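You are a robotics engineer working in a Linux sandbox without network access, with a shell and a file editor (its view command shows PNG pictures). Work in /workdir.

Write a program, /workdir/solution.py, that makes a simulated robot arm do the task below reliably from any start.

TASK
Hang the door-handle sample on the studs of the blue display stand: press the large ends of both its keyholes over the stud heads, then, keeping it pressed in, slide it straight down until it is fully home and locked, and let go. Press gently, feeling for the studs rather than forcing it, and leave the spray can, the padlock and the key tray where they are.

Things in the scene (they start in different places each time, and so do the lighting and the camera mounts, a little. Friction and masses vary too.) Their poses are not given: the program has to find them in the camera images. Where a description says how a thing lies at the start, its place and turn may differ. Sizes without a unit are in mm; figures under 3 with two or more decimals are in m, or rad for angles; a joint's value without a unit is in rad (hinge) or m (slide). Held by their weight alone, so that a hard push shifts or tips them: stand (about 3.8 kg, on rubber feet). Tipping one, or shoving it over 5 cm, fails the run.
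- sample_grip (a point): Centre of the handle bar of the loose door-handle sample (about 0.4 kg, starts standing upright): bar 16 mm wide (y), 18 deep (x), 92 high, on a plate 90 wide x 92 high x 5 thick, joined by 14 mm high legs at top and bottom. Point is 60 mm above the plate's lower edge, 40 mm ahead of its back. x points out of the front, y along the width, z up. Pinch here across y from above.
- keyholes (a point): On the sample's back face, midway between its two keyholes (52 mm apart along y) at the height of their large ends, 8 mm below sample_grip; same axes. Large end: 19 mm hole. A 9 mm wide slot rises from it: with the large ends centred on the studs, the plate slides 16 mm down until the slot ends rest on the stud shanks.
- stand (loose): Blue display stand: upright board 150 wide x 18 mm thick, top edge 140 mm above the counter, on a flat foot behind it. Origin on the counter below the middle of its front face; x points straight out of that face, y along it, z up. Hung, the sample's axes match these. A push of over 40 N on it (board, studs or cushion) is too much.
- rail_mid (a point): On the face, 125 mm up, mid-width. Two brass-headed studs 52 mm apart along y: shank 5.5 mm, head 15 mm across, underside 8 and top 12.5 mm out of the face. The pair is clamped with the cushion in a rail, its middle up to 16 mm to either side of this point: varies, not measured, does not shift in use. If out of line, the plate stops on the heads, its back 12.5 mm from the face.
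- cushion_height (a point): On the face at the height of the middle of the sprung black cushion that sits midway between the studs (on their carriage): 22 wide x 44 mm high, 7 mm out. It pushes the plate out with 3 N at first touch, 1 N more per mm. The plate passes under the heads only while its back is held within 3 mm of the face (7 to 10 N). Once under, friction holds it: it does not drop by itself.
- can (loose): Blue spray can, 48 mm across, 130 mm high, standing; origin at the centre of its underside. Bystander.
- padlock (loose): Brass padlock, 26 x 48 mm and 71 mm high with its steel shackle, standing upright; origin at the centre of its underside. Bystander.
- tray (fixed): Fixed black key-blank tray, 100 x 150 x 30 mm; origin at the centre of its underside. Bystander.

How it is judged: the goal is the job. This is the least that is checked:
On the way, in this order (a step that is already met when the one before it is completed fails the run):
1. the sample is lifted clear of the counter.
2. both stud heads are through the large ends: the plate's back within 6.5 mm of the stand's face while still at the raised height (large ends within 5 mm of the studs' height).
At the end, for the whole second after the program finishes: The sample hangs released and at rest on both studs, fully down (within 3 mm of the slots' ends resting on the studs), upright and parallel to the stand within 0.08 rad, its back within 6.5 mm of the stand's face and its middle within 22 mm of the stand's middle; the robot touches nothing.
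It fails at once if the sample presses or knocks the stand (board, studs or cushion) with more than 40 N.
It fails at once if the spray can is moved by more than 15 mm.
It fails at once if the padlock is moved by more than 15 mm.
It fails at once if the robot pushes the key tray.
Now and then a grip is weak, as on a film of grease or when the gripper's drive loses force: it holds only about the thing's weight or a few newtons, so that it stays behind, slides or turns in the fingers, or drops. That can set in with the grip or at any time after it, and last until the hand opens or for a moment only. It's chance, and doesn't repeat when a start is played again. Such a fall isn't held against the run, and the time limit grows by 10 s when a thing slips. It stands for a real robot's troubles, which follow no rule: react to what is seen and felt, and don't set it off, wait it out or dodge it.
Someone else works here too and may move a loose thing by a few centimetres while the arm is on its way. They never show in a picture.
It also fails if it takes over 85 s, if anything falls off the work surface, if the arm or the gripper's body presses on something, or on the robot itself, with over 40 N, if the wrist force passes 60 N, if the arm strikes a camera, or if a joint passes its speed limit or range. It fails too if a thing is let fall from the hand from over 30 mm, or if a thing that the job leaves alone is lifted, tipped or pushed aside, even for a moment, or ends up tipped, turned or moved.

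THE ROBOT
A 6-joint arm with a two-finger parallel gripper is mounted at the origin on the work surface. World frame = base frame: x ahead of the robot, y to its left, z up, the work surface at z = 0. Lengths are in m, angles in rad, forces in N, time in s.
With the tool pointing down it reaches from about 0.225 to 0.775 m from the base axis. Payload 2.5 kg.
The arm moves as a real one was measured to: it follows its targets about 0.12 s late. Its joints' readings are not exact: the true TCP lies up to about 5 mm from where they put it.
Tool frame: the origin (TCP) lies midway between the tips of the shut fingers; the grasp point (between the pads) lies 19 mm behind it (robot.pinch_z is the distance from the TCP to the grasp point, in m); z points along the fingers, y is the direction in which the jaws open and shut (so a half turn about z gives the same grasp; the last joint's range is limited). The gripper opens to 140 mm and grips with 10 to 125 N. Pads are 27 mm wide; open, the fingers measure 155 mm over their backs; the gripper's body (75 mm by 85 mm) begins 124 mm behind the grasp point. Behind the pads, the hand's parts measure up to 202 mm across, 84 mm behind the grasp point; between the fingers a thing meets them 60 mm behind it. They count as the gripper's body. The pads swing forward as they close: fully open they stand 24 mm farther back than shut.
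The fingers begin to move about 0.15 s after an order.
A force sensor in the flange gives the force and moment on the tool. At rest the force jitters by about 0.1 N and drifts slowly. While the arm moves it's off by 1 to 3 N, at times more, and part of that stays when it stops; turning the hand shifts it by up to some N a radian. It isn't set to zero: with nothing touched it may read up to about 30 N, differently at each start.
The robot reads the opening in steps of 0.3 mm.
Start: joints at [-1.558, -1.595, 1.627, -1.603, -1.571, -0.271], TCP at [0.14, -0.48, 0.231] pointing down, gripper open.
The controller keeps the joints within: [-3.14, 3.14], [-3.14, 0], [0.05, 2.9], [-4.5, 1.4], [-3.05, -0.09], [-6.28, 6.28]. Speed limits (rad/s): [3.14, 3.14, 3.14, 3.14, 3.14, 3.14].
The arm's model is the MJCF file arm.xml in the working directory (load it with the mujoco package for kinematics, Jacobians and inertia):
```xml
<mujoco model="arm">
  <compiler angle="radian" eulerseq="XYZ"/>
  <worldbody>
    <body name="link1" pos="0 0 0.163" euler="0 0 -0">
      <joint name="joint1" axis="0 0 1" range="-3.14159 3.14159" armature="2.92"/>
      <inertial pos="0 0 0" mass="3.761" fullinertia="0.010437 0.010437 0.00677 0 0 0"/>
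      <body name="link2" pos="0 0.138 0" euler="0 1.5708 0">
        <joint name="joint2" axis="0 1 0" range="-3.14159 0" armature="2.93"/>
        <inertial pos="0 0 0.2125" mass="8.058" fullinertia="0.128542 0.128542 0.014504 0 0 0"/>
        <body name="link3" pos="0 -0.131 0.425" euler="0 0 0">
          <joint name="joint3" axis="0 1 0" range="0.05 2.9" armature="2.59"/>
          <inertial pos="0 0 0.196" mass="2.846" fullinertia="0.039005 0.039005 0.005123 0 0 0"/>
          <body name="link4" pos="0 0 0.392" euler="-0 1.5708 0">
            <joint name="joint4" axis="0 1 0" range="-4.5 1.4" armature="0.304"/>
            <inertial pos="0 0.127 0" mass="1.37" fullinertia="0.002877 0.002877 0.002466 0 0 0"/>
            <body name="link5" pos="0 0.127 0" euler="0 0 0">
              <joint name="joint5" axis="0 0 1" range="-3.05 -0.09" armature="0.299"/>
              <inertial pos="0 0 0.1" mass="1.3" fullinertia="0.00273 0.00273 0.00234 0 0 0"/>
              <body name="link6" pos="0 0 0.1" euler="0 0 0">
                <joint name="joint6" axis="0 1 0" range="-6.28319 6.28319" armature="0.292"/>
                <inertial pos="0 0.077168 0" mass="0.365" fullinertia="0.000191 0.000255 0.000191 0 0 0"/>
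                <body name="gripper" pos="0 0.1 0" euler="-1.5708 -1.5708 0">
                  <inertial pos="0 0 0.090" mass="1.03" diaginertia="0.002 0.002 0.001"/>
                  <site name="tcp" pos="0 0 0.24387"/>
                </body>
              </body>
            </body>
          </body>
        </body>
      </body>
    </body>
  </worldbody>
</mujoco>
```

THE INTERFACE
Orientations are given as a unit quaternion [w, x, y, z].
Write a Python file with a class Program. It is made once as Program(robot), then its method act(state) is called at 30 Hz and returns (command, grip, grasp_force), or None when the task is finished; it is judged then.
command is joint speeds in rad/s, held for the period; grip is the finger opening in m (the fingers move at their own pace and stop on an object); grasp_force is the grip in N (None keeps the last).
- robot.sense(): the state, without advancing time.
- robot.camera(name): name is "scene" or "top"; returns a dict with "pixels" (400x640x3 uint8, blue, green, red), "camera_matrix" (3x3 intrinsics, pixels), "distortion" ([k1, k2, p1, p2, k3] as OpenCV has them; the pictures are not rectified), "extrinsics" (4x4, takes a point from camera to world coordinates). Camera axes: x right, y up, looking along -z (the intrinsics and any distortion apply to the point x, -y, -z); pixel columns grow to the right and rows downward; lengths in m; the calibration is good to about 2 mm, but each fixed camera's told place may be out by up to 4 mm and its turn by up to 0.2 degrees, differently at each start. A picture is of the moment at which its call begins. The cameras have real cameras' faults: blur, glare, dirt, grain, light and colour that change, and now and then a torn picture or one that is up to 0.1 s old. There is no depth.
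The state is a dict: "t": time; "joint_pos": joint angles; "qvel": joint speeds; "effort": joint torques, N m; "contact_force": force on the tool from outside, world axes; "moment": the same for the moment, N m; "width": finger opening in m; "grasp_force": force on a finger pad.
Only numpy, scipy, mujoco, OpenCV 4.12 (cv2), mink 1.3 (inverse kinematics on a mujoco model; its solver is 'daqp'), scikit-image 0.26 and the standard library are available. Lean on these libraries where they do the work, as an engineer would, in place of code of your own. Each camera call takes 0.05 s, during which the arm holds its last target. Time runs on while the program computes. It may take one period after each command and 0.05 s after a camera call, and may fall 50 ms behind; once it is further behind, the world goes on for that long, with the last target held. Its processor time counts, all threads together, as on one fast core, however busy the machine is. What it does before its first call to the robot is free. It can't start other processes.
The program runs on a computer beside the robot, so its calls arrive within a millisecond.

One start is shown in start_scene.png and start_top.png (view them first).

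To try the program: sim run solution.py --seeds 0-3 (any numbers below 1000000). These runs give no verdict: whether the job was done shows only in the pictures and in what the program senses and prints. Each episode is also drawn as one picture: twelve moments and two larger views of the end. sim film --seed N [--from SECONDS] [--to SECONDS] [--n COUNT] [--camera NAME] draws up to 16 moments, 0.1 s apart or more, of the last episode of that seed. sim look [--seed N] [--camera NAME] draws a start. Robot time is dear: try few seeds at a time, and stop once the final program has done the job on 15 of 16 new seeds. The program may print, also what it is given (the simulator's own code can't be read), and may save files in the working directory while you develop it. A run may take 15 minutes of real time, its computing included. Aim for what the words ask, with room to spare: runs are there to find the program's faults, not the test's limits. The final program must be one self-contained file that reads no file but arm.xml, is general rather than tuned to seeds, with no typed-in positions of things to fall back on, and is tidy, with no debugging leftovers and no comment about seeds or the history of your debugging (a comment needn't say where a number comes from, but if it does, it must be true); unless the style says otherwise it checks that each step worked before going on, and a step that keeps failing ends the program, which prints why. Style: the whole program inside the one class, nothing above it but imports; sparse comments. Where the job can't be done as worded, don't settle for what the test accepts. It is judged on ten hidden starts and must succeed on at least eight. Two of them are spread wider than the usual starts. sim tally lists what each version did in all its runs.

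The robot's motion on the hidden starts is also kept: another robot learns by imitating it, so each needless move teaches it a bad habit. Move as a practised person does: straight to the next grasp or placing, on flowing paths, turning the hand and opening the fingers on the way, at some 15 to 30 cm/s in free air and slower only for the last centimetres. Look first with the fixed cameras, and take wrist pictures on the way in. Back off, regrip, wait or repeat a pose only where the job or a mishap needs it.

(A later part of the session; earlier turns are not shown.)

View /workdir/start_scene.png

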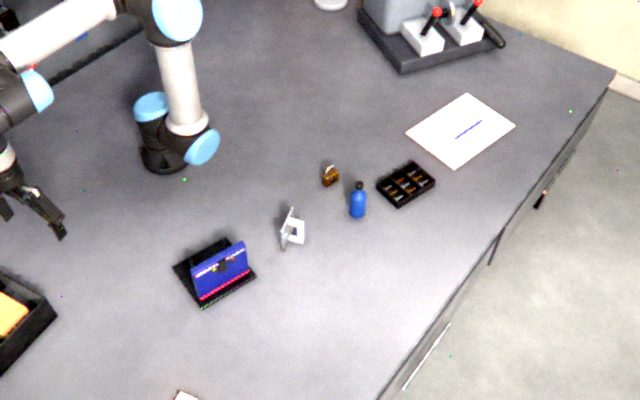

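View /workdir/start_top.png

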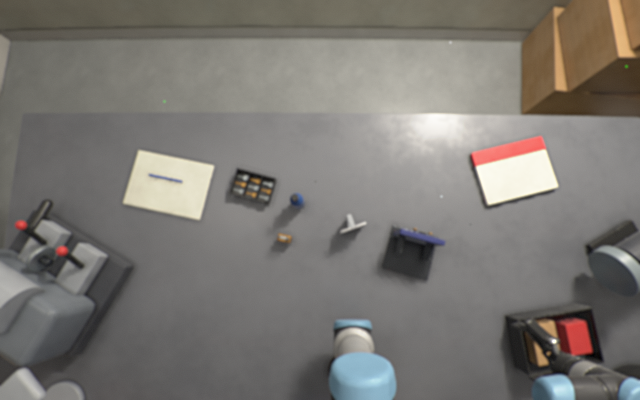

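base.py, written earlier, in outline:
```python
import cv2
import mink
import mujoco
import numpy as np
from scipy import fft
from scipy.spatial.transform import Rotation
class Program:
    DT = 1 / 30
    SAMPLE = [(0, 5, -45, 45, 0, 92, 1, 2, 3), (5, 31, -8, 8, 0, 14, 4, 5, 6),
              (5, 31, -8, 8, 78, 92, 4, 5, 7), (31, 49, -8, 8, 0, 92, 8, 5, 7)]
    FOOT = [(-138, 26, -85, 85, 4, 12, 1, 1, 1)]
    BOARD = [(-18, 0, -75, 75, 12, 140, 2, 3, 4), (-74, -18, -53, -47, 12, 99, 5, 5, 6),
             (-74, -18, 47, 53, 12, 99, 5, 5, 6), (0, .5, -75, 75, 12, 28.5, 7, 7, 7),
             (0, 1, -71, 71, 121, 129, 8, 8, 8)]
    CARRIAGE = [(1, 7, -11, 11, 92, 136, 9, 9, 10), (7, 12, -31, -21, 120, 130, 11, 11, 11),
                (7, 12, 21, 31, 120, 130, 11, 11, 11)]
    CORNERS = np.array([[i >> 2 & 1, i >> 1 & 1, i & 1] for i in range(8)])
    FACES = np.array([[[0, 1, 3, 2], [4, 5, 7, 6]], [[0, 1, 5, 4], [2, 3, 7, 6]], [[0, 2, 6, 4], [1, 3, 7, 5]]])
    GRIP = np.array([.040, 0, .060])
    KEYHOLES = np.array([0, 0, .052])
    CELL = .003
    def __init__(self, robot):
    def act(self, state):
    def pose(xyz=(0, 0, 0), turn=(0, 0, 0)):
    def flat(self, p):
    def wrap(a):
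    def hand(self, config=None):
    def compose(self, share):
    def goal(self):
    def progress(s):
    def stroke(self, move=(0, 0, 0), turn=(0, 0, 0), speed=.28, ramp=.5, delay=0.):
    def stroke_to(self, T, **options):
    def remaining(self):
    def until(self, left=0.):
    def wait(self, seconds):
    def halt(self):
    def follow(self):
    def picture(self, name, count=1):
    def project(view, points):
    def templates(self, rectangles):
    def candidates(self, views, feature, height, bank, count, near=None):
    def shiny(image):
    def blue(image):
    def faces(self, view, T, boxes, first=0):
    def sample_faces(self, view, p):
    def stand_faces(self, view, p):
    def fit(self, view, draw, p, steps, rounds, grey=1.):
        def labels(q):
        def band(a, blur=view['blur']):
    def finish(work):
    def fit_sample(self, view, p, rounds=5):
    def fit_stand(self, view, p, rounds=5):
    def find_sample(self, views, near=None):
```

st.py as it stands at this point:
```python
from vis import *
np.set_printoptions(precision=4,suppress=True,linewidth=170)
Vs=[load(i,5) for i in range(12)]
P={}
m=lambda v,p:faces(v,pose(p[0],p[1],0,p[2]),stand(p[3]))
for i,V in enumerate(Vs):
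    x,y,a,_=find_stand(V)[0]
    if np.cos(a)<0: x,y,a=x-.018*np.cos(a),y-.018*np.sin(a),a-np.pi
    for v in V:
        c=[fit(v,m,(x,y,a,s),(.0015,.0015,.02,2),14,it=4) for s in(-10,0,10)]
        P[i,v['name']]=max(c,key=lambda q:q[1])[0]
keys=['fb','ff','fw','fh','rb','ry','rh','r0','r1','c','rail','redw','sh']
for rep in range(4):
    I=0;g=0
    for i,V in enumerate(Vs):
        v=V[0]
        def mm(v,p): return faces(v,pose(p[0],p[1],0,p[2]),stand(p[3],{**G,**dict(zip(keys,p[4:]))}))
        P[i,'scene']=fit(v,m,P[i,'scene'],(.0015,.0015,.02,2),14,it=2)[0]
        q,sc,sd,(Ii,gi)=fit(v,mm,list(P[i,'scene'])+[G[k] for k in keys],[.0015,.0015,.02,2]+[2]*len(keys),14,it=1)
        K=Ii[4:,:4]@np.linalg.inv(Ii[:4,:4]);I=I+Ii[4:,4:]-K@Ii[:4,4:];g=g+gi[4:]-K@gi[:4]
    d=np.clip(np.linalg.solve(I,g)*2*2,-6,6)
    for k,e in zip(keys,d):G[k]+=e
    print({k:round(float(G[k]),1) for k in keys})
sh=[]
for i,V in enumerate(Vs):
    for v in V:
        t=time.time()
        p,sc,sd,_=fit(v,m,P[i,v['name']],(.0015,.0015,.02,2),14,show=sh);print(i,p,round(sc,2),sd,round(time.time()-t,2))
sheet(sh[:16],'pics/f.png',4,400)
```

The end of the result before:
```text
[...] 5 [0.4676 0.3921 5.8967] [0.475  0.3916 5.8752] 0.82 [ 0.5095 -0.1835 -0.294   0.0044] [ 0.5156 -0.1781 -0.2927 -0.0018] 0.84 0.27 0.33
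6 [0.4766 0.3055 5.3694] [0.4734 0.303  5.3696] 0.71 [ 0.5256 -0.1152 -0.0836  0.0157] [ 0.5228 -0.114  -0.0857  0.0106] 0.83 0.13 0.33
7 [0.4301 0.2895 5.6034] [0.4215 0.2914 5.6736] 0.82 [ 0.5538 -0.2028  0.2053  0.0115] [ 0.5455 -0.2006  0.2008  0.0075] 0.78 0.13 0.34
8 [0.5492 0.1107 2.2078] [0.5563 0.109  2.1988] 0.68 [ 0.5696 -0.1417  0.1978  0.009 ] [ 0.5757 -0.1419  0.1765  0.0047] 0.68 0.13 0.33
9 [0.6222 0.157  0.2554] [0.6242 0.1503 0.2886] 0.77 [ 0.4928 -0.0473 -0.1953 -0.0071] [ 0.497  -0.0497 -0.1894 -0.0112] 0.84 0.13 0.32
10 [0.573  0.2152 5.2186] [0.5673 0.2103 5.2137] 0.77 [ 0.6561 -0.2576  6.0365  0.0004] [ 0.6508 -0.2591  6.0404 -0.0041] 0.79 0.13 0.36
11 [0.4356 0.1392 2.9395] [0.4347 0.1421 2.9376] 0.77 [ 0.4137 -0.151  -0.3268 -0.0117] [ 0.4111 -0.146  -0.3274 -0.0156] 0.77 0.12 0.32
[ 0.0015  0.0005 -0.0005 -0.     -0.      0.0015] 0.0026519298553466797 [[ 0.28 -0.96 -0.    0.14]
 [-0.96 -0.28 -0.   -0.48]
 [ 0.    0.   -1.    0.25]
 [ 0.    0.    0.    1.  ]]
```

```bash
cd /workdir; cat base.py > e1.py; cat >> e1.py <<'E'

    def act(self, state):
        import pickle,hashlib
        self.state = state
        if not hasattr(self,'log'): self.log=[];self.pics=[];self.tag='';self.notes={}
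        try:
            next(self.script)
        except StopIteration:
            pickle.dump((self.log,self.pics,self.notes),open('/workdir/data/e1_%d.pkl'%round(self.notes['stand'][0][0]*1000),'wb'))
            return None
        self.log.append((self.tag,state,self.config.q,self.target.copy(),self.hand()))
        return self.follow(), self.opening, self.squeeze
    def snap(self,tag,n=1):
        self.pics.append((tag,self.state['t'],[self.picture(c,n) for c in('scene','top')],self.hand()))
    def job(self):
        V=[self.picture(c,2) for c in('scene','top')]
        sp,_=self.find_sample(V);st,_=self.find_stand(V)
        self.notes.update(sample=sp,stand=st);self.pics.append(('start',0,V,self.hand()))
        p=np.mean(sp,0);S=self.flat(p)
        opts=[self.pose(self.GRIP,(np.pi,0,0)),self.pose(self.GRIP,(0,np.pi,0))]
        grasp=max(opts,key=lambda g:(S@g)[:3,0]@self.base[:3,0])
        self.notes['grasp']=grasp
        G=S@grasp;self.opening=.06;self.tag='reach'
        self.stroke_to(self.pose((0,0,.13))@G)
        yield from self.until(1.5);self.snap('way')
        yield from self.until(.3);self.snap('above')
        self.stroke_to(G,speed=.2);yield from self.until(.55);self.snap('desc')
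        yield from self.until();self.tag='close';yield from self.wait(.2);self.snap('at');self.opening=0
        yield from self.wait(1.2);self.snap('closed');self.tag='lift'
        B=np.mean([self.flat(q)@self.pose((0,q[3],.125)) for q in st],0);B[:3,:3]=self.flat(st[0])[:3,:3]
        self.notes['B']=B
        at=lambda x,y=0,z=0:B@self.pose((x,y,z))@self.pose(-self.KEYHOLES)@grasp
        self.stroke((0,0,.16));yield from self.until(.3);self.tag='carry'
        self.stroke_to(at(.04,0,.087));yield from self.until(.3);self.snap('over')
        self.stroke_to(at(.04));yield from self.until();yield from self.wait(.4);self.snap('pre40',2)
        n=B[:3,0]
        for k,(y,z) in enumerate([(0,0),(.005,0),(-.005,0),(0,.005)]):
            self.tag='pre';self.stroke_to(at(.022,y,z),ramp=.3);yield from self.until();yield from self.wait(.4)
            if k==0:self.snap('pre22',2)
            self.tag='probe%d'%k;yield from self.wait(.2);f0=self.state['contact_force'].copy()
            self.stroke(-n*.035,speed=.006,ramp=.1)
            while self.remaining()>0 and (self.state['contact_force']-f0)@n<9: yield
            self.halt();yield from self.wait(.6);self.snap('touch%d'%k)
            self.stroke_to(at(.022,y,z),ramp=.3);yield from self.until()
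        self.stroke_to(at(.022),ramp=.3);yield from self.until();yield from self.wait(.4)
        self.tag='search';f0=self.state['contact_force'].copy();x=.022;th=0;touched=False
        for i in range(500):
            f=(self.state['contact_force']-f0)@n
            touched|=f>2
            x-=np.clip((6-f)*.0006,-.006,.006)*self.DT if touched else .006*self.DT
            if touched: th+=.006*self.DT/max(.001,th*.0025/6.28)
            r=th*.0025/6.28
            self.base=at(x,r*np.cos(th),r*np.sin(th))
            if np.linalg.norm((self.state['contact_force']-f0)@B[:3,1:3])>9: break
            yield
        yield from self.wait(.5);self.snap('end')
E
sim run e1.py --seeds 0-2; ls data pics
```

```text
seed 0: stopped at 36.63 s: the program stopped with an error, or used up its computing time (36.63 s, 0.7 s of it while the program computed)
  peaks (forces smoothed over 0.04 s; joint_speed as a share of its limit): {'wrist_N': 14.32, 'joint_speed': 0.29}
  printed:
    Traceback (most recent call last):
      File "/workdir/e1.py", line 287, in act
        next(self.script)
        ~~~~^^^^^^^^^^^^^
    StopIteration
    
    During handling of the above exception, another exception occurred:
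    
    Traceback (most recent call last):
      File "/workdir/e1.py", line 289, in act
        pickle.dump((self.log,self.pics,self.notes),open('/workdir/data/e1_%d.pkl'%round(self.notes['stand'][0][0]*1000),'wb'))
        ~~~~~~~~~~~^^^^^^^^^^^^^^^^^^^^^^^^^^^^^^^^^^^^^^^^^^^^^^^^^^^^^^^^^^^^^^^^^^^^^^^^^^^^^^^^^^^^^^^^^^^^^^^^^^^^^^^^^^^^
    OSError: [Errno 27] File too large
seed 1: stopped at 32.17 s: the program stopped with an error, or used up its computing time (32.17 s, 0.7 s of it while the program computed)
  peaks (forces smoothed over 0.04 s; joint_speed as a share of its limit): {'wrist_N': 18.51, 'joint_speed': 0.5}
  printed:
    Traceback (most recent call last):
      File "/workdir/e1.py", line 287, in act
        next(self.script)
        ~~~~^^^^^^^^^^^^^
    StopIteration
    
    During handling of the above exception, another exception occurred:
    
    Traceback (most recent call last):
      File "/workdir/e1.py", line 289, in act
        pickle.dump((self.log,self.pics,self.notes),open('/workdir/data/e1_%d.pkl'%round(self.notes['stand'][0][0]*1000),'wb'))
        ~~~~~~~~~~~^^^^^^^^^^^^^^^^^^^^^^^^^^^^^^^^^^^^^^^^^^^^^^^^^^^^^^^^^^^^^^^^^^^^^^^^^^^^^^^^^^^^^^^^^^^^^^^^^^^^^^^^^^^^
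    OSError: [Errno 27] File too large
seed 2: stopped at 61.27 s: the program stopped with an error, or used up its computing time (61.27 s, 0.73 s of it while the program computed)
  peaks (forces smoothed over 0.04 s; joint_speed as a share of its limit): {'wrist_N': 17.96, 'joint_speed': 0.56}; upsets: ['sample was moved 19 mm at 4.2 s']
  printed:
    Traceback (most recent call last):
      File "/workdir/e1.py", line 287, in act
        next(self.script)
        ~~~~^^^^^^^^^^^^^
    StopIteration
    
    During handling of the above exception, another exception occurred:
    
    Traceback (most recent call last):
      File "/workdir/e1.py", line 289, in act
        pickle.dump((self.log,self.pics,self.notes),open('/workdir/data/e1_%d.pkl'%round(self.notes['stand'][0][0]*1000),'wb'))
        ~~~~~~~~~~~^^^^^^^^^^^^^^^^^^^^^^^^^^^^^^^^^^^^^^^^^^^^^^^^^^^^^^^^^^^^^^^^^^^^^^^^^^^^^^^^^^^^^^^^^^^^^^^^^^^^^^^^^^^^
    OSError: [Errno 27] File too large
seed 0 drawn, picture: /workdir/pics/film_15_0.png
seed 1 drawn, picture: /workdir/pics/film_15_1.png
seed 2 drawn, picture: /workdir/pics/film_15_2.png
3 run
data:
e1_419.pkl
e1_501.pkl
e1_626.pkl
s0.pkl
s1.pkl
s10.pkl
s11.pkl
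s2.pkl
s3.pkl
s4.pkl
s5.pkl
s6.pkl
s7.pkl
s8.pkl
s9.pkl

pics:
f.png
film_15_0.png
film_15_1.png
film_15_2.png
look_1.png
m_scene.png
m_top.png
z1.png
z2.png
```

```bash
cd /workdir; ls -la data/e1*; cat > rec.py <<'E'
import pickle,io,numpy as np
def partial(f):
    u=pickle._Unpickler(open(f,'rb'))
    try: return u.load()
    except Exception as e:
        st=[x for m in u.metastack for x in [m]]+[u.stack]
        log=st[0][0]; pics=[p for p in st[1] if isinstance(p,tuple)]
        return log,pics,None
if __name__=='__main__':
  for n in(501,626,419):
    l,p,_=partial(f'data/e1_{n}.pkl');print(len(l),[q[0] for q in p])
E
python3 rec.py; python3 -c "import matplotlib"
```

View /workdir/pics/film_15_0.png

```text
-rw-r--r-- 1 agent agent 67108864 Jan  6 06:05 data/e1_419.pkl
-rw-r--r-- 1 agent agent 67108864 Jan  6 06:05 data/e1_501.pkl
-rw-r--r-- 1 agent agent 67108864 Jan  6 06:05 data/e1_626.pkl
1027 ['start', 'way', 'above', 'desc', 'at', 'closed', 'over', 'pre40', 'pre22', 'touch0']
893 ['start', 'way', 'above', 'desc', 'at', 'closed', 'over', 'pre40', 'pre22', 'touch0']
1765 ['start', 'way', 'above', 'desc', 'at', 'closed', 'over', 'pre40', 'pre22', 'touch0']
Traceback (most recent call last):
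  File "<string>", line 1, in <module>
    import matplotlib
ModuleNotFoundError: No module named 'matplotlib'
```

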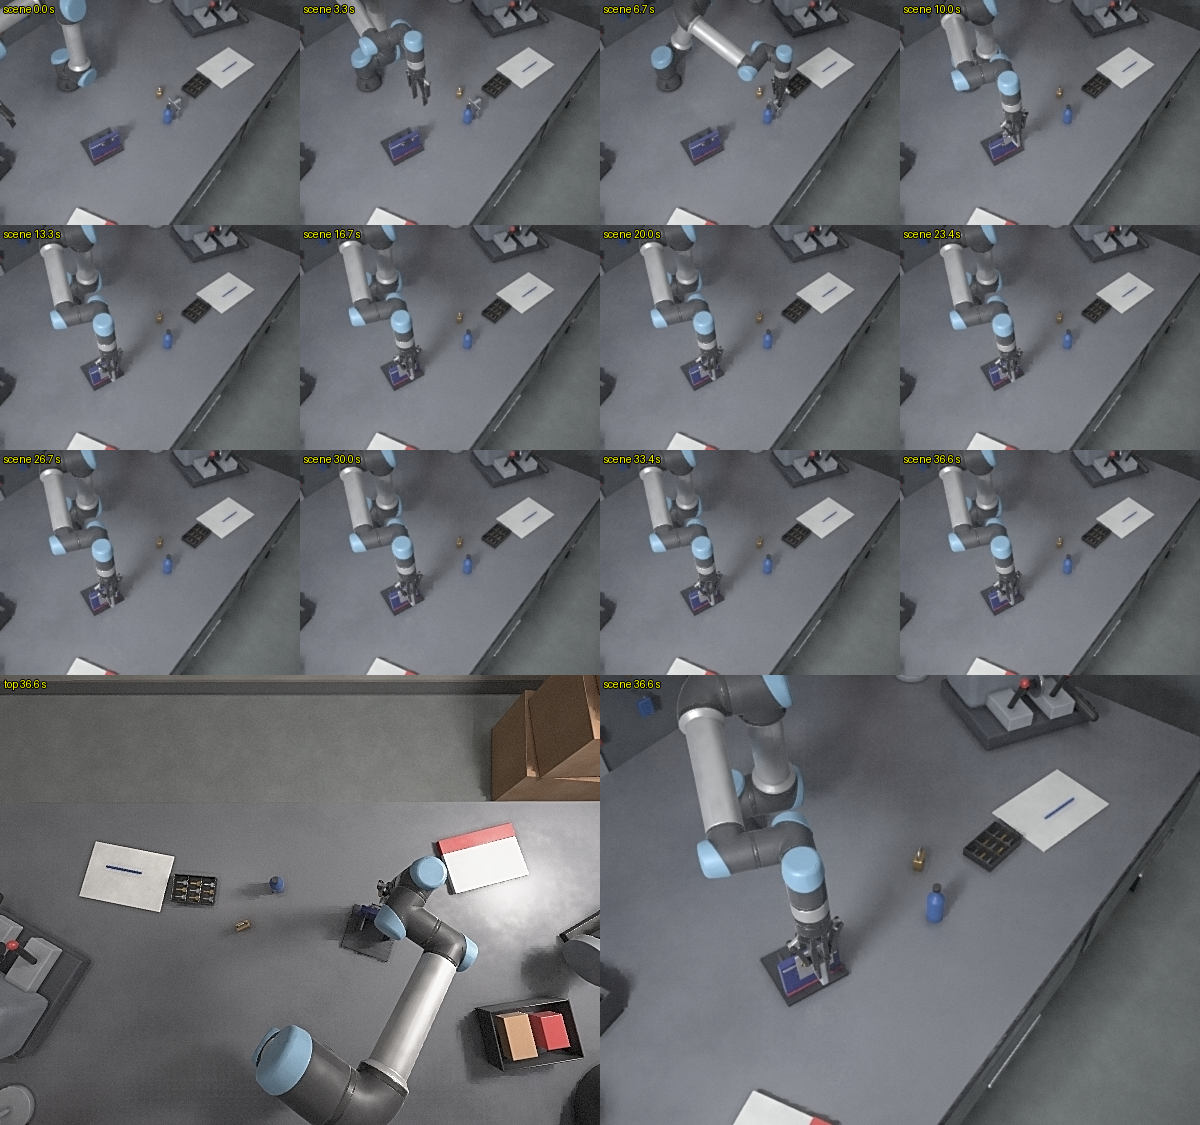

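```bash
cd /workdir; cat > plot.py <<'E'
import cv2,numpy as np
COL=[(0,0,220),(0,150,0),(220,0,0),(0,140,220),(160,0,160)]
def panel(t,Y,title,W=1500,H=190):
    Y=np.asarray(Y).reshape(len(t),-1);im=np.full((H,W,3),255,np.uint8);lo,hi=Y.min(),Y.max()+1e-9
    X=lambda v:50+(v-t[0])/(t[-1]-t[0])*(W-60);Z=lambda v:H-15-(v-lo)/(hi-lo)*(H-30)
    st=10**np.floor(np.log10((hi-lo)/2));st*=2 if (hi-lo)/st>9 else 1
    for v in np.arange(np.ceil(lo/st)*st,hi,st): cv2.line(im,(50,int(Z(v))),(W,int(Z(v))),(225,)*3);cv2.putText(im,'%.3g'%round(v,6),(2,int(Z(v))+4),0,.38,(0,0,0))
    for v in np.arange(np.ceil(t[0]),t[-1]): cv2.line(im,(int(X(v)),0),(int(X(v)),H-12),(225,)*3);cv2.putText(im,'%d'%v,(int(X(v))-5,H-2),0,.38,(0,0,0))
    for k in range(Y.shape[1]): cv2.polylines(im,[np.c_[X(t),Z(Y[:,k])].astype(np.int32)],False,COL[k%5],1,cv2.LINE_AA)
    cv2.putText(im,title,(60,14),0,.5,(0,0,0));return im
E
cat > a1.py <<'E'
from rec import *;from plot import *
ims=[];cr=[]
from base import Program
for n in(501,626,419):
    l,p,_=partial(f'data/e1_{n}.pkl')
    i0=[i for i,q in enumerate(l) if q[0]=='probe0'][0]
    t=np.array([q[1]['t'] for q in l]);F=np.array([q[1]['contact_force'] for q in l]);M=np.array([q[1]['moment'] for q in l])
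    T=l[i0][3];nx=T[:3,0]*np.sign(T[0,0]);R=np.c_[nx,np.cross([0,0,1],nx),[0,0,1]]
    pos=(np.array([q[4][:3,3] for q in l])-T[:3,3])@R*1000+[22,0,0];cmd=(np.array([q[3][:3,3] for q in l])-T[:3,3])@R*1000+[22,0,0]
    print(n,'q err',np.round(l[i0][1]['joint_pos']-l[i0][2],5),np.round(l[-1][1]['joint_pos']-l[-1][2],5),'w',l[i0][1]['width'],l[i0][1]['grasp_force'])
    if n!=419:
        s=slice(i0,None)
        ims+=[panel(t[s],np.c_[pos[s],cmd[s,0]],'pos'),panel(t[s],(F[s]-F[i0])@R,'F'),panel(t[s],(M[s]-M[i0])@R,'M')]
        s=slice(0,i0);ims+=[panel(t[s],np.c_[F[s]-F[0],[q[1]['width']*100 for q in l[s]]],'F,w')]
    row=[]
    for tag,tt,V,H in p:
        if tag in('above','desc','closed','over','pre40','pre22','touch0'):
            c=Program.project(V[0],(p[4][3] if tag in('above','desc','closed') else p[8][3])[:3,3]).astype(int)
            row.append(cv2.resize((255*(V[0]['image'][c[1]-50:c[1]+40,c[0]-45:c[0]+45]/255)**.7).astype(np.uint8),(270,270),interpolation=cv2.INTER_CUBIC))
    cr.append(np.hstack(row));print([(q[0],round(q[1],1)) for q in p])
cv2.imwrite('pics/p.png',np.vstack(ims));cv2.imwrite('pics/f.png',np.vstack(cr))
E
python3 a1.py
```

View /workdir/pics/p.png

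View /workdir/pics/f.png

```text
501 q err [1.0e-05 4.3e-04 3.3e-04 2.9e-04 2.0e-05 1.0e-05] [ 1.09e-03  2.90e-04  9.00e-05 -3.40e-04  3.47e-03  3.80e-04] w 0.014580000000000001 77.98459633835591
[('start', 0), ('way', 3.0), ('above', 4.3), ('desc', 5.0), ('at', 5.8), ('closed', 7.1), ('over', 9.9), ('pre40', 11.4), ('pre22', 12.6), ('touch0', 16.6)]
626 q err [-5.0e-05  3.9e-04  2.3e-04  8.0e-05 -7.0e-05 -3.0e-05] [-0.00056  0.00024 -0.00043 -0.00242 -0.00098 -0.00035] w 0.014580000000000001 78.13900957728038
[('start', 0), ('way', 2.1), ('above', 3.4), ('desc', 4.1), ('at', 5.0), ('closed', 6.3), ('over', 9.1), ('pre40', 10.6), ('pre22', 11.8), ('touch0', 15.2)]
419 q err [ 0.00032  0.00039 -0.00068 -0.00357  0.00171 -0.00045] [-0.00039 -0.00045 -0.00074 -0.0015  -0.00145 -0.00031] w 0.014904 73.32756192309716
[('start', 0), ('way', 2.9), ('above', 4.2), ('desc', 4.9), ('at', 5.7), ('closed', 7.0), ('over', 10.0), ('pre40', 11.5), ('pre22', 12.7), ('touch0', 19.7)]
```

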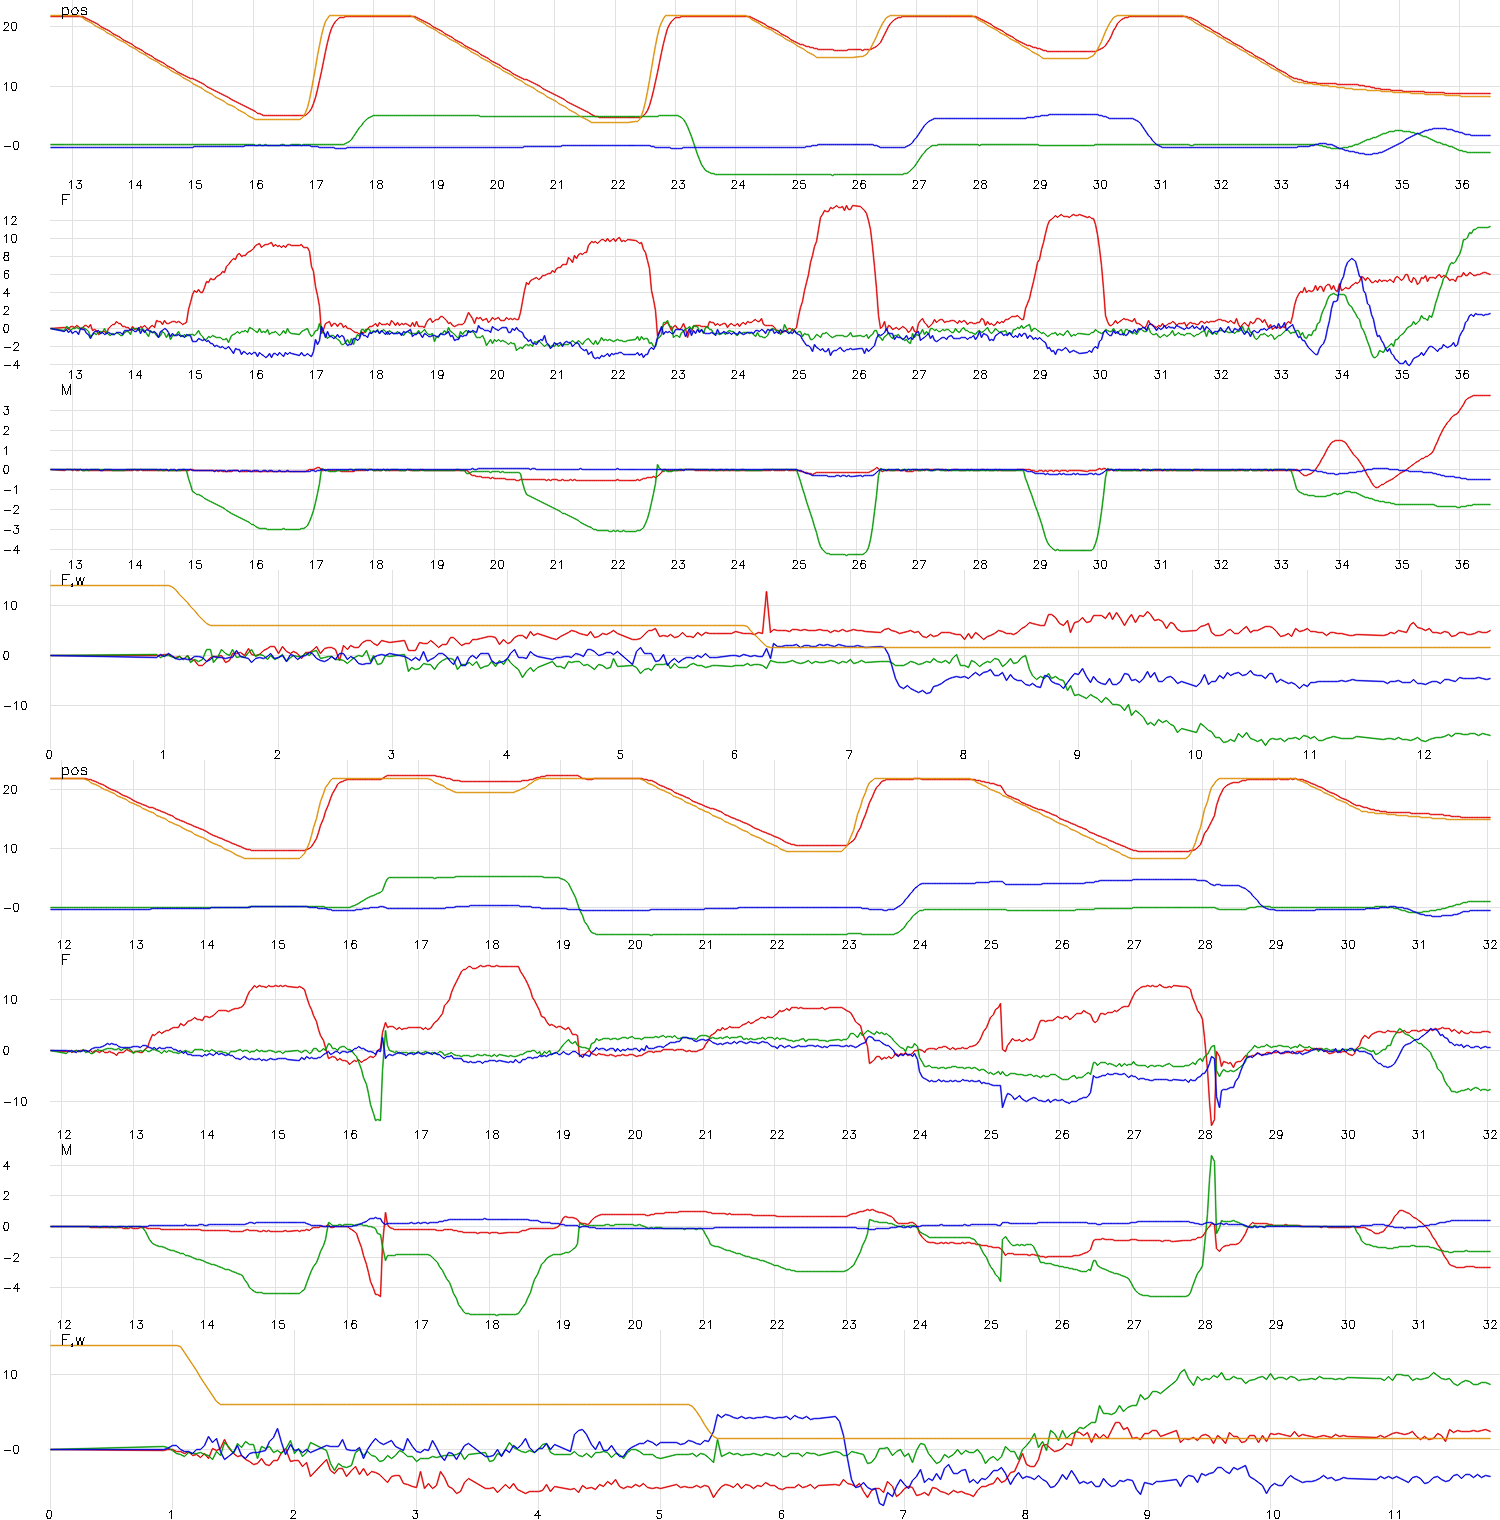

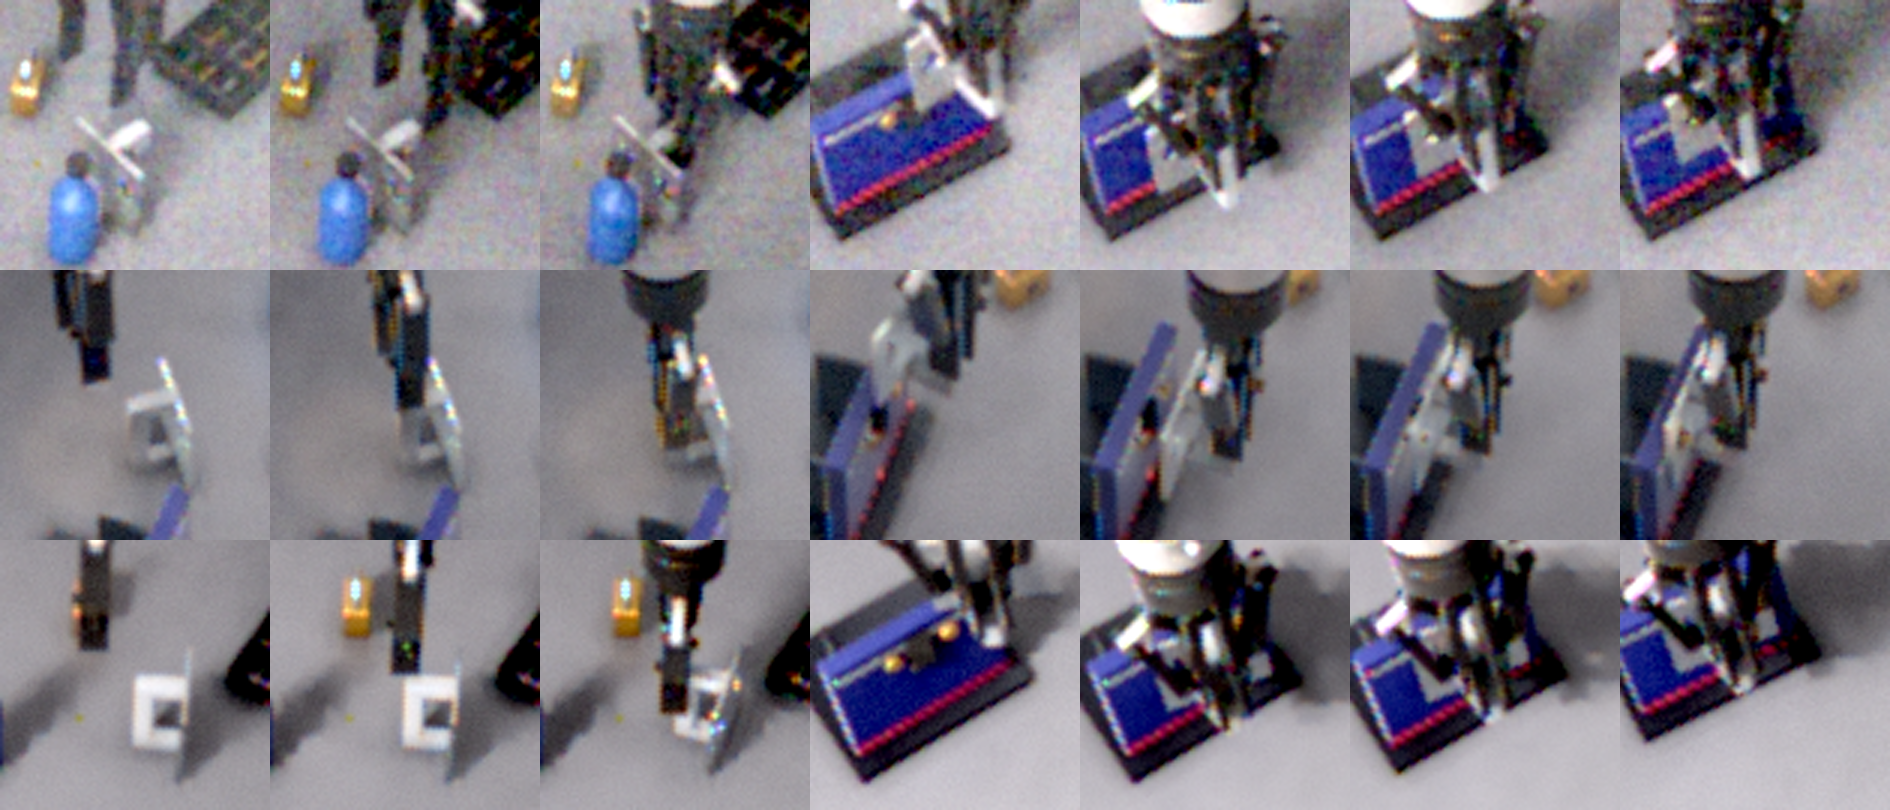

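```bash
cd /workdir; cat > a2.py <<'E'
from rec import *;from plot import *
np.set_printoptions(precision=4,suppress=True,linewidth=170)
ims=[]
for n in(501,626):
    l,p,_=partial(f'data/e1_{n}.pkl')
    i0=[i for i,q in enumerate(l) if q[0]=='probe0'][0]
    t=np.array([q[1]['t'] for q in l]);F=np.array([q[1]['contact_force'] for q in l]);M=np.array([q[1]['moment'] for q in l]);H=np.array([q[4] for q in l])
    Mt=np.einsum('nij,ni->nj',H[:,:3,:3],M);Ft=np.einsum('nij,ni->nj',H[:,:3,:3],F)
    s=slice(0,i0+25)
    ims+=[panel(t[s],np.clip(Mt[s]-Mt[0],-.5,.5),'M tool',H=260),panel(t[s],Ft[s]-Ft[0],'F tool')]
    s=slice(i0,None);A=np.c_[Ft[s],np.ones(len(t))[s]]
    print(np.linalg.lstsq(A,Mt[s],rcond=None)[0].T, Mt[i0:i0+25].std(0),Ft[i0:i0+25].std(0))
    T=l[i0][3];nx=T[:3,0]*np.sign(T[0,0]);R=np.c_[nx,np.cross([0,0,1],nx),[0,0,1]]
    ims+=[panel(t[s],np.clip((M[s]-M[i0])@R,-.6,.6),'M',H=260)]
cv2.imwrite('pics/p.png',np.vstack(ims))
E
python3 a2.py
```

View /workdir/pics/p.png

```text
[[-0.0037 -0.331   0.0062 -0.8025]
 [ 0.3228 -0.0088 -0.0423  4.2092]
 [-0.0156  0.0356 -0.0038 -0.1664]] [0.0125 0.0126 0.0063] [0.2995 0.3215 0.2418]
[[-0.0018 -0.325  -0.0041  0.7178]
 [ 0.3292  0.0209  0.025  -1.0046]
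 [-0.0178 -0.0421  0.0042  0.1257]] [0.0337 0.0091 0.0126] [0.2194 0.3041 0.5591]
```

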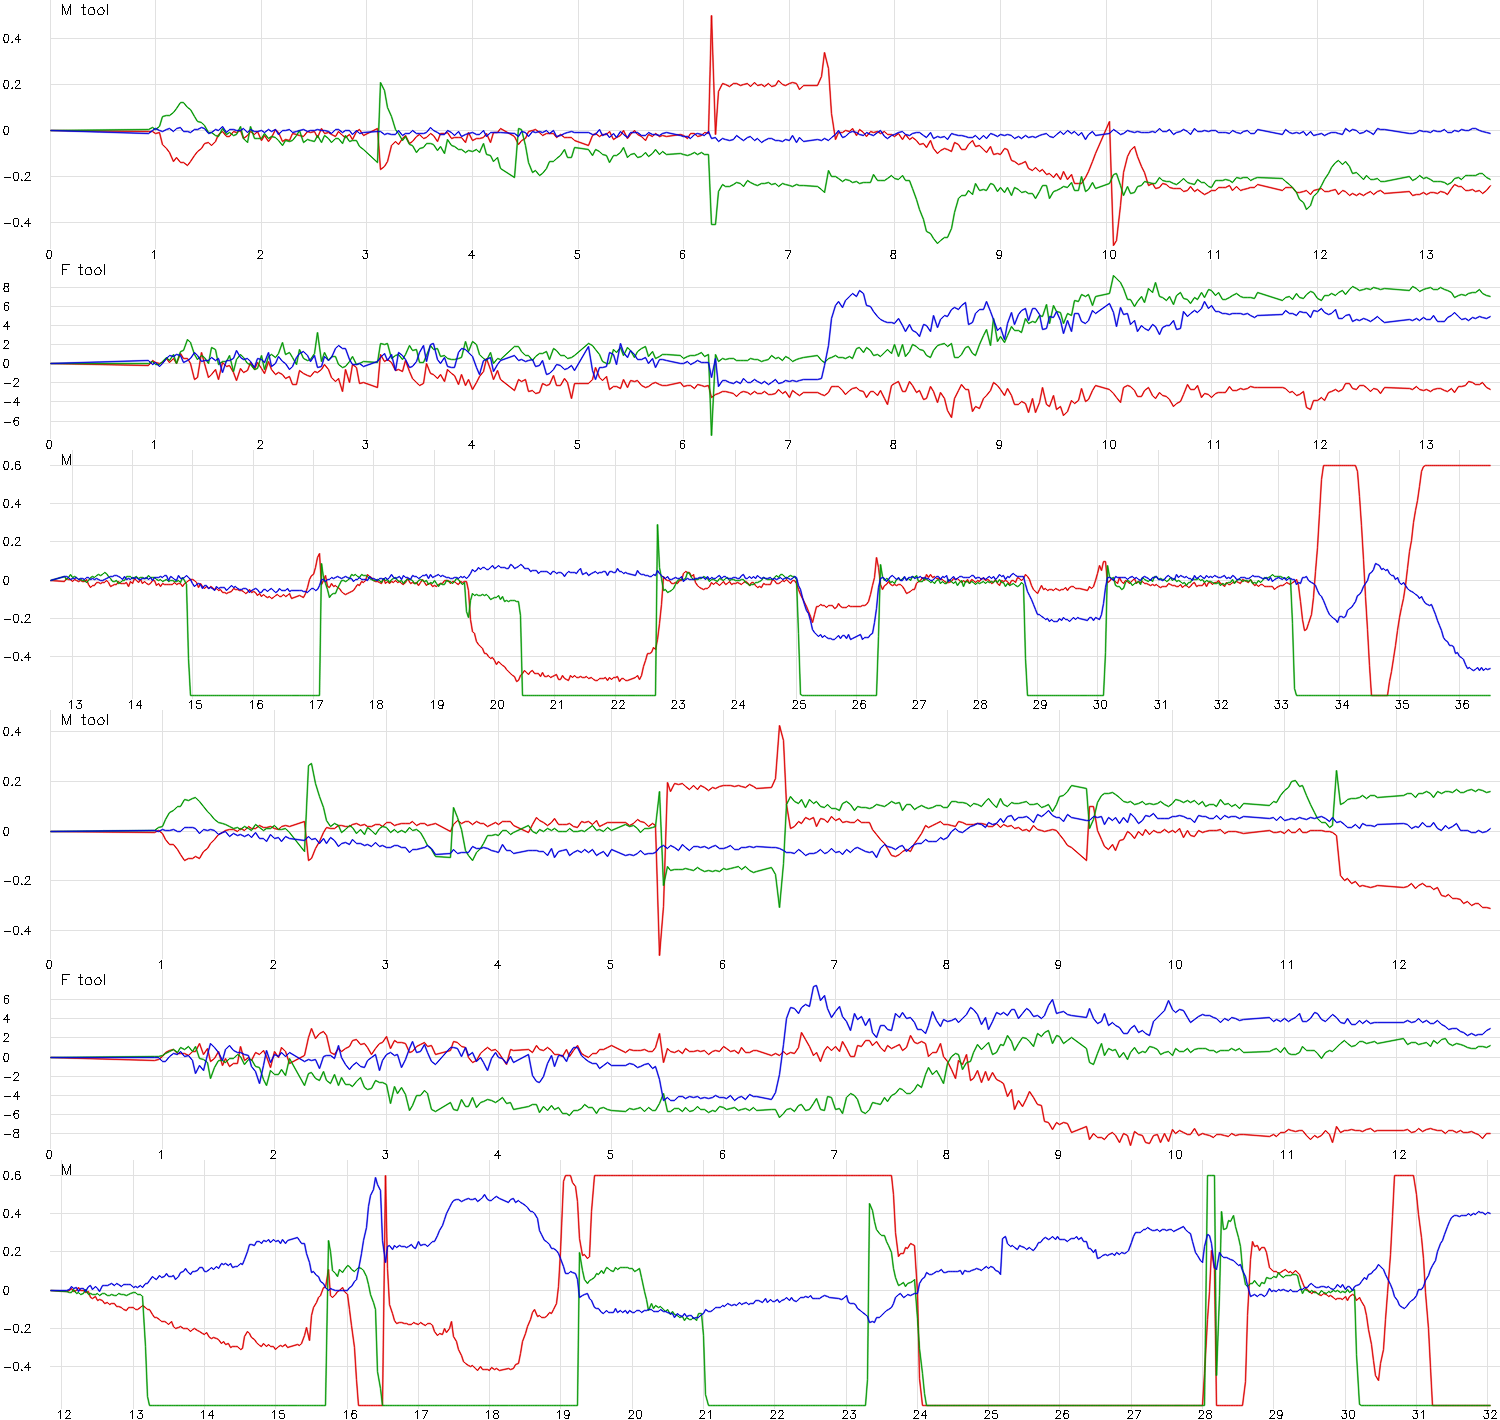

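```bash
cd /workdir; rm data/e1_419.pkl; cat base.py > v1.py; cat >> v1.py <<'E'

    # ---- touch

    def wrench(self):
        return np.r_[self.state['contact_force'], self.state['moment']]

    def mean_wrench(self, seconds):
        readings = []
        for _ in self.wait(seconds):
            yield
            readings.append(self.wrench())
        return np.mean(readings, 0)

    def feel(self):
        """Force on the plate in the stand's axes. The level parts come from the moment, which is far less noisy."""
        f, m = (self.wrench() - self.tare).reshape(2, 3) @ self.studs[:3, :3]
        self.upward += .5 * (f[2] - self.upward)
        return np.array([(.04 * self.upward - m[1]) / .333, m[0] / .333, self.upward])

    def place(self):
        return ((self.hand() @ self.held)[:3] @ np.r_[self.KEYHOLES, 1] - self.studs[:3, 3]) @ self.studs[:3, :3]

    def creep(self, velocity):
        self.base[:3, 3] += self.studs[:3, :3] @ velocity * self.DT

    @staticmethod
    def give(force, slack):
        return np.clip(.0012 * (force - np.clip(force, -slack, slack)), -.006, .006)

    def push(self):
        """Advance until the cushion is pressed flat (True) or something stiff is met (False)."""
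        free = self.place()[0]
        while True:
            f, x = self.feel(), self.place()[0]
            if f[0] < 1.5:
                free = x
            depth = 1000 * (free - x)
            if x < -.02:
                raise RuntimeError('nothing was felt at the stand')
            if depth > 4 and f[0] > 9.5:
                return True
            if depth <= 4 and f[0] > 5 + depth:
                return False
            speed = .014 if f[0] < .7 and x > .008 else .008 if f[0] < 8 else .005
            self.creep([-speed, self.give(f[1], .3 + .1 * f[0]), self.give(f[2], 2 + .3 * f[0])])
            yield

    def sweep(self, route):
        """Slide lightly over the heads along the route until the plate sinks."""
        top, ticks = -1., 0
        while route:
            f, p = self.feel(), self.place()
            ticks += 1
            top = max(top, p[0])
            if ticks > 10 and (f[0] < 1.2 or p[0] < top - .0012 or abs(f[1]) > 4 or abs(f[2]) > 6):
                return
            way = route[0] - p[1:]
            if np.linalg.norm(way) < .0012:
                route.pop(0)
            self.creep(np.r_[np.clip(.0007 * (f[0] - 4), -.004, .008), .01 * way / np.linalg.norm(way)])
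            yield
        raise RuntimeError('the keyholes did not find the studs')

    def slide(self):
        start = self.place()[2]
        while True:
            f, drop = self.feel(), start - self.place()[2]
            if f[2] > 13 or drop > .023:
                return drop
            self.creep([np.clip(.0005 * (f[0] - 9.5), -.003, .003), self.give(f[1], 1.), -(.014 if drop < .011 else .007)])
            yield

    def ease(self):
        start = self.place()[0]
        while self.place()[0] - start < .006:
            f = self.feel()
            if f[0] < 0:
                return True
            self.creep([.008, self.give(f[1], 1.), self.give(f[2], 4.)])
            yield
        return False

    def job(self):
        V=[self.picture(c,2) for c in('scene','top')]
        sp,_=self.find_sample(V);st,_=self.find_stand(V)
        self.notes.update(sample=sp,stand=st)
        p=np.mean(sp,0);S=self.flat(p)
        opts=[self.pose(self.GRIP,(np.pi,0,0)),self.pose(self.GRIP,(0,np.pi,0))]
        grasp=max(opts,key=lambda g:(S@g)[:3,0]@self.base[:3,0])
        self.held=np.linalg.inv(grasp)
        G=S@grasp;self.opening=.06;self.tag='reach'
        self.stroke_to(self.pose((0,0,.13))@G)
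        yield from self.until(.3)
        self.stroke_to(G,speed=.2)
        for left in (1.,.6):
            yield from self.until(left)
            v=self.picture('scene')
            q,sc=self.finish(self.fit_sample(v,sp[0],3))
            if sc<.45 or np.linalg.norm(q[:2]-sp[0][:2])>.003: (q,),sc=self.find_sample([v],sp[0])
            print('look',round(self.state['t'],1),(q-sp[0]).round(4),round(sc,2))
            if np.linalg.norm(q[:2]-sp[0][:2])>.004:
                self.halt();p=p+q-sp[0];sp=[q];G=self.flat(p)@grasp
                self.stroke_to(self.pose((0,0,.08))@G,ramp=.3);yield from self.until(.1);self.stroke_to(G,speed=.2)
        yield from self.until();self.tag='close';self.picture('scene');self.opening=0
        yield from self.wait(.6);self.picture('scene');self.tag='lift'
        B=np.mean([self.flat(q)@self.pose((0,q[3],.125)) for q in st],0);B[:3,:3]=self.flat(st[0])[:3,:3]
        self.studs=B;self.notes.update(B=B,held=self.held,G=G,p=p)
        at=lambda x,y=0,z=0:B@self.pose((x,y,z))@self.pose(-self.KEYHOLES)@grasp
        self.stroke((0,0,.16));yield from self.until(.3);self.tag='carry'
        self.stroke_to(at(.04,0,.087));yield from self.until(.3);self.picture('scene')
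        self.stroke_to(at(.035));yield from self.until();yield from self.wait(.2);self.tag='pre';self.picture('scene',2);self.picture('top')
        self.tare=yield from self.mean_wrench(.3);self.upward=0
        route=[np.array(w)/1000 for w in[(9,0),(-10,0),(-10,3),(10,3),(10,-3),(-10,-3),(-10,6),(10,6)]]
        try:
            while True:
                self.tag='push'
                ok=yield from self.push()
                print('push',ok,(self.place()*1000).round(1),round(self.state['t'],1))
                if ok:break
                self.tag='sweep';yield from self.sweep(route)
                if self.state['t']>45: raise RuntimeError('time')
            self.tag='slide';print('drop',(yield from self.slide()),(self.place()*1000).round(1))
            self.tag='ease';print('ease',(yield from self.ease()),(self.place()*1000).round(1))
            self.notes['final']=self.place()
            self.tag='open';self.opening=.05;yield from self.wait(.5)
            self.stroke(B[:3,:3]@[.03,0,.1]);yield from self.until();yield from self.wait(.2)
        except RuntimeError as e: print(e)
        self.picture('scene',2);self.picture('top')
E
cat > wrap.txt <<'E'


import pickle as _pk, os as _os
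_Base = Program
class Program(_Base):
    def __init__(s, robot):
        s.log=[];s.pics=[];s.notes={};s.tag=''
        super().__init__(robot)
    def picture(s,name,count=1):
        v=super().picture(name,count)
        if len(s.pics)<70: s.pics.append((name,s.where(),s.robot.sense(),{**v,'image':v['image'].astype(np.uint8)},s.hand()))
        return v
    def where(s):
        import inspect
        g=getattr(s,'script',None);o=[]
        while g is not None and hasattr(g,'gi_code'): o.append(g.gi_code.co_name);g=g.gi_yieldfrom
        return s.tag or '/'.join(o[1:])
    def act(s,state):
        try: out=super().act(state)
        except Exception:
            import traceback;traceback.print_exc();out=None
        s.log.append((s.where(),state,s.target.copy(),s.hand(),getattr(s,'studs',None),getattr(s,'tare',None),getattr(s,'held',None)))
        if out is None or state['t']>84:
            n='%05d'%(abs(s.log[0][1]['moment'][0])*1e7%1e5);print('log',n)
            _pk.dump((s.log,s.pics,s.notes),open('/workdir/data/r_%s.pkl'%n,'wb'))
        return out
E
cat > go.sh <<'E'
cat $1 wrap.txt > dev.py; sim run dev.py --seeds $2 | tee -a runs.txt | python3 -c "
import sys,re,os
for l in sys.stdin:
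    m=re.match(r'seed (\d+):',l)
    if m: s=m[1]
    m=re.match(r'\s+log (\d+)',l)
    if m:
        if os.path.exists('data/r_%s.pkl'%m[1]): os.rename('data/r_%s.pkl'%m[1],'data/run%s.pkl'%s)
    elif 'printed:' not in l: print(l.rstrip().replace('(forces smoothed over 0.04 s; joint_speed as a share of its limit)',''))
"
E
bash go.sh v1.py 2-9
```

```text
seed 2: stopped at 6.91 s: the force at the wrist passed 60 N (6.91 s, 0.49 s of it while the program computed)
  peaks : {'wrist_N': 64.03, 'joint_speed': 0.46}; upsets: ['sample was moved 19 mm at 3.6 s']
    look 3.8 [ 0.0168 -0.0089 -0.0118] 0.83
    look 4.9 [ 0.0055 -0.0846 -1.51  ] 0.44
seed 3: ran (19.0 s, 0.82 s of it while the program computed)
  peaks : {'wrist_N': 16.85, 'joint_speed': 0.28}; upsets: ['sample was moved 25 mm at 3.1 s']
    look 3.9 [-0.0129  0.0209  0.008 ] 0.7
    look 4.9 [-0.0008  0.0019  0.0057] 0.54
    push False [16.7  0.2 -0.1] 12.0
    push True [5.3 3.5 0. ] 13.5
    drop 0.0162497717688634 [  5.7   3.1 -16.2]
    ease True [  7.1   3.3 -15.7]
seed 4: ran (19.48 s, 0.73 s of it while the program computed)
  peaks : {'wrist_N': 15.03, 'joint_speed': 0.29}
    look 4.5 [ 0.0001  0.0001 -0.0015] 0.78
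    look 5.0 [0.0002 0.0001 0.0013] 0.7
    push True [ 5.   0.5 -0.1] 13.9
    drop 0.016273399672895924 [  5.5   1.1 -16.3]
    ease True [  8.2   1.3 -15.8]
seed 5: ran (19.88 s, 0.87 s of it while the program computed)
  peaks : {'wrist_N': 16.13, 'joint_speed': 0.31}
    look 4.6 [0.0003 0.0001 0.0129] 0.53
    look 5.1 [0.0002 0.0002 0.015 ] 0.48
    push False [19.5  0.  -0.1] 12.7
    push True [ 7.   4.4 -0. ] 14.4
    drop 0.016498477953491242 [  7.6   4.2 -16.5]
    ease True [  8.4   4.3 -16.4]
seed 6: ran (18.39 s, 0.64 s of it while the program computed)
  peaks : {'wrist_N': 16.25, 'joint_speed': 0.35}
    look 4.0 [-0.0001 -0.0002  0.0051] 0.55
    look 4.5 [-0.0002 -0.0003  0.0071] 0.47
    push True [ 4.3  0.1 -0. ] 12.8
    drop 0.016238975381360876 [  4.8   0.4 -16.3]
    ease True [  7.3   0.6 -15.7]
seed 7: ran (18.1 s, 0.42 s of it while the program computed)
  peaks : {'wrist_N': 16.69, 'joint_speed': 0.22}
    look 4.0 [-0.0003  0.0019 -0.0352] 0.62
    look 4.4 [-0.0012  0.0022 -0.0014] 0.56
    push True [0.3 0.1 0. ] 12.6
    drop 0.01677593363173016 [  0.8   0.7 -16.8]
    ease True [  3.6   0.9 -16.2]
seed 8: ran (18.38 s, 0.37 s of it while the program computed)
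  peaks : {'wrist_N': 17.03, 'joint_speed': 0.32}; upsets: ['sample was moved 16 mm at 3.6 s']
    look 3.8 [0.0085 0.0125 0.0213] 0.74
    look 4.9 [ 0.0007  0.0023 -0.0587] 0.54
    push False [22.5  0.2 -0.2] 11.7
    push True [11.4  3.6 -0.1] 13.3
    drop 0.015889437033771298 [ 11.3   3.4 -16. ]
    ease True [ 11.9   3.8 -15.9]
seed 9: ran (18.82 s, 0.91 s of it while the program computed)
  peaks : {'wrist_N': 13.93, 'joint_speed': 0.4}; upsets: ['sample was moved 22 mm at 3.8 s']
    look 4.0 [-0.0195 -0.0111 -0.0176] 0.66
    look 5.1 [0.0004 0.0001 0.0116] 0.62
    push True [ 3.   0.2 -0.2] 13.4
    drop 0.015988025554171892 [  3.3  -0.1 -16.2]
    ease True [  6.    0.  -15.7]
seed 2 drawn, picture: /workdir/pics/film_23_2.png
seed 3 drawn, picture: /workdir/pics/film_23_3.png
seed 4 drawn, picture: /workdir/pics/film_23_4.png
seed 5 drawn, picture: /workdir/pics/film_23_5.png
seed 6 drawn, picture: /workdir/pics/film_23_6.png
seed 7 drawn, picture: /workdir/pics/film_23_7.png
seed 8 drawn, picture: /workdir/pics/film_23_8.png
seed 9 drawn, picture: /workdir/pics/film_23_9.png
8 run
```

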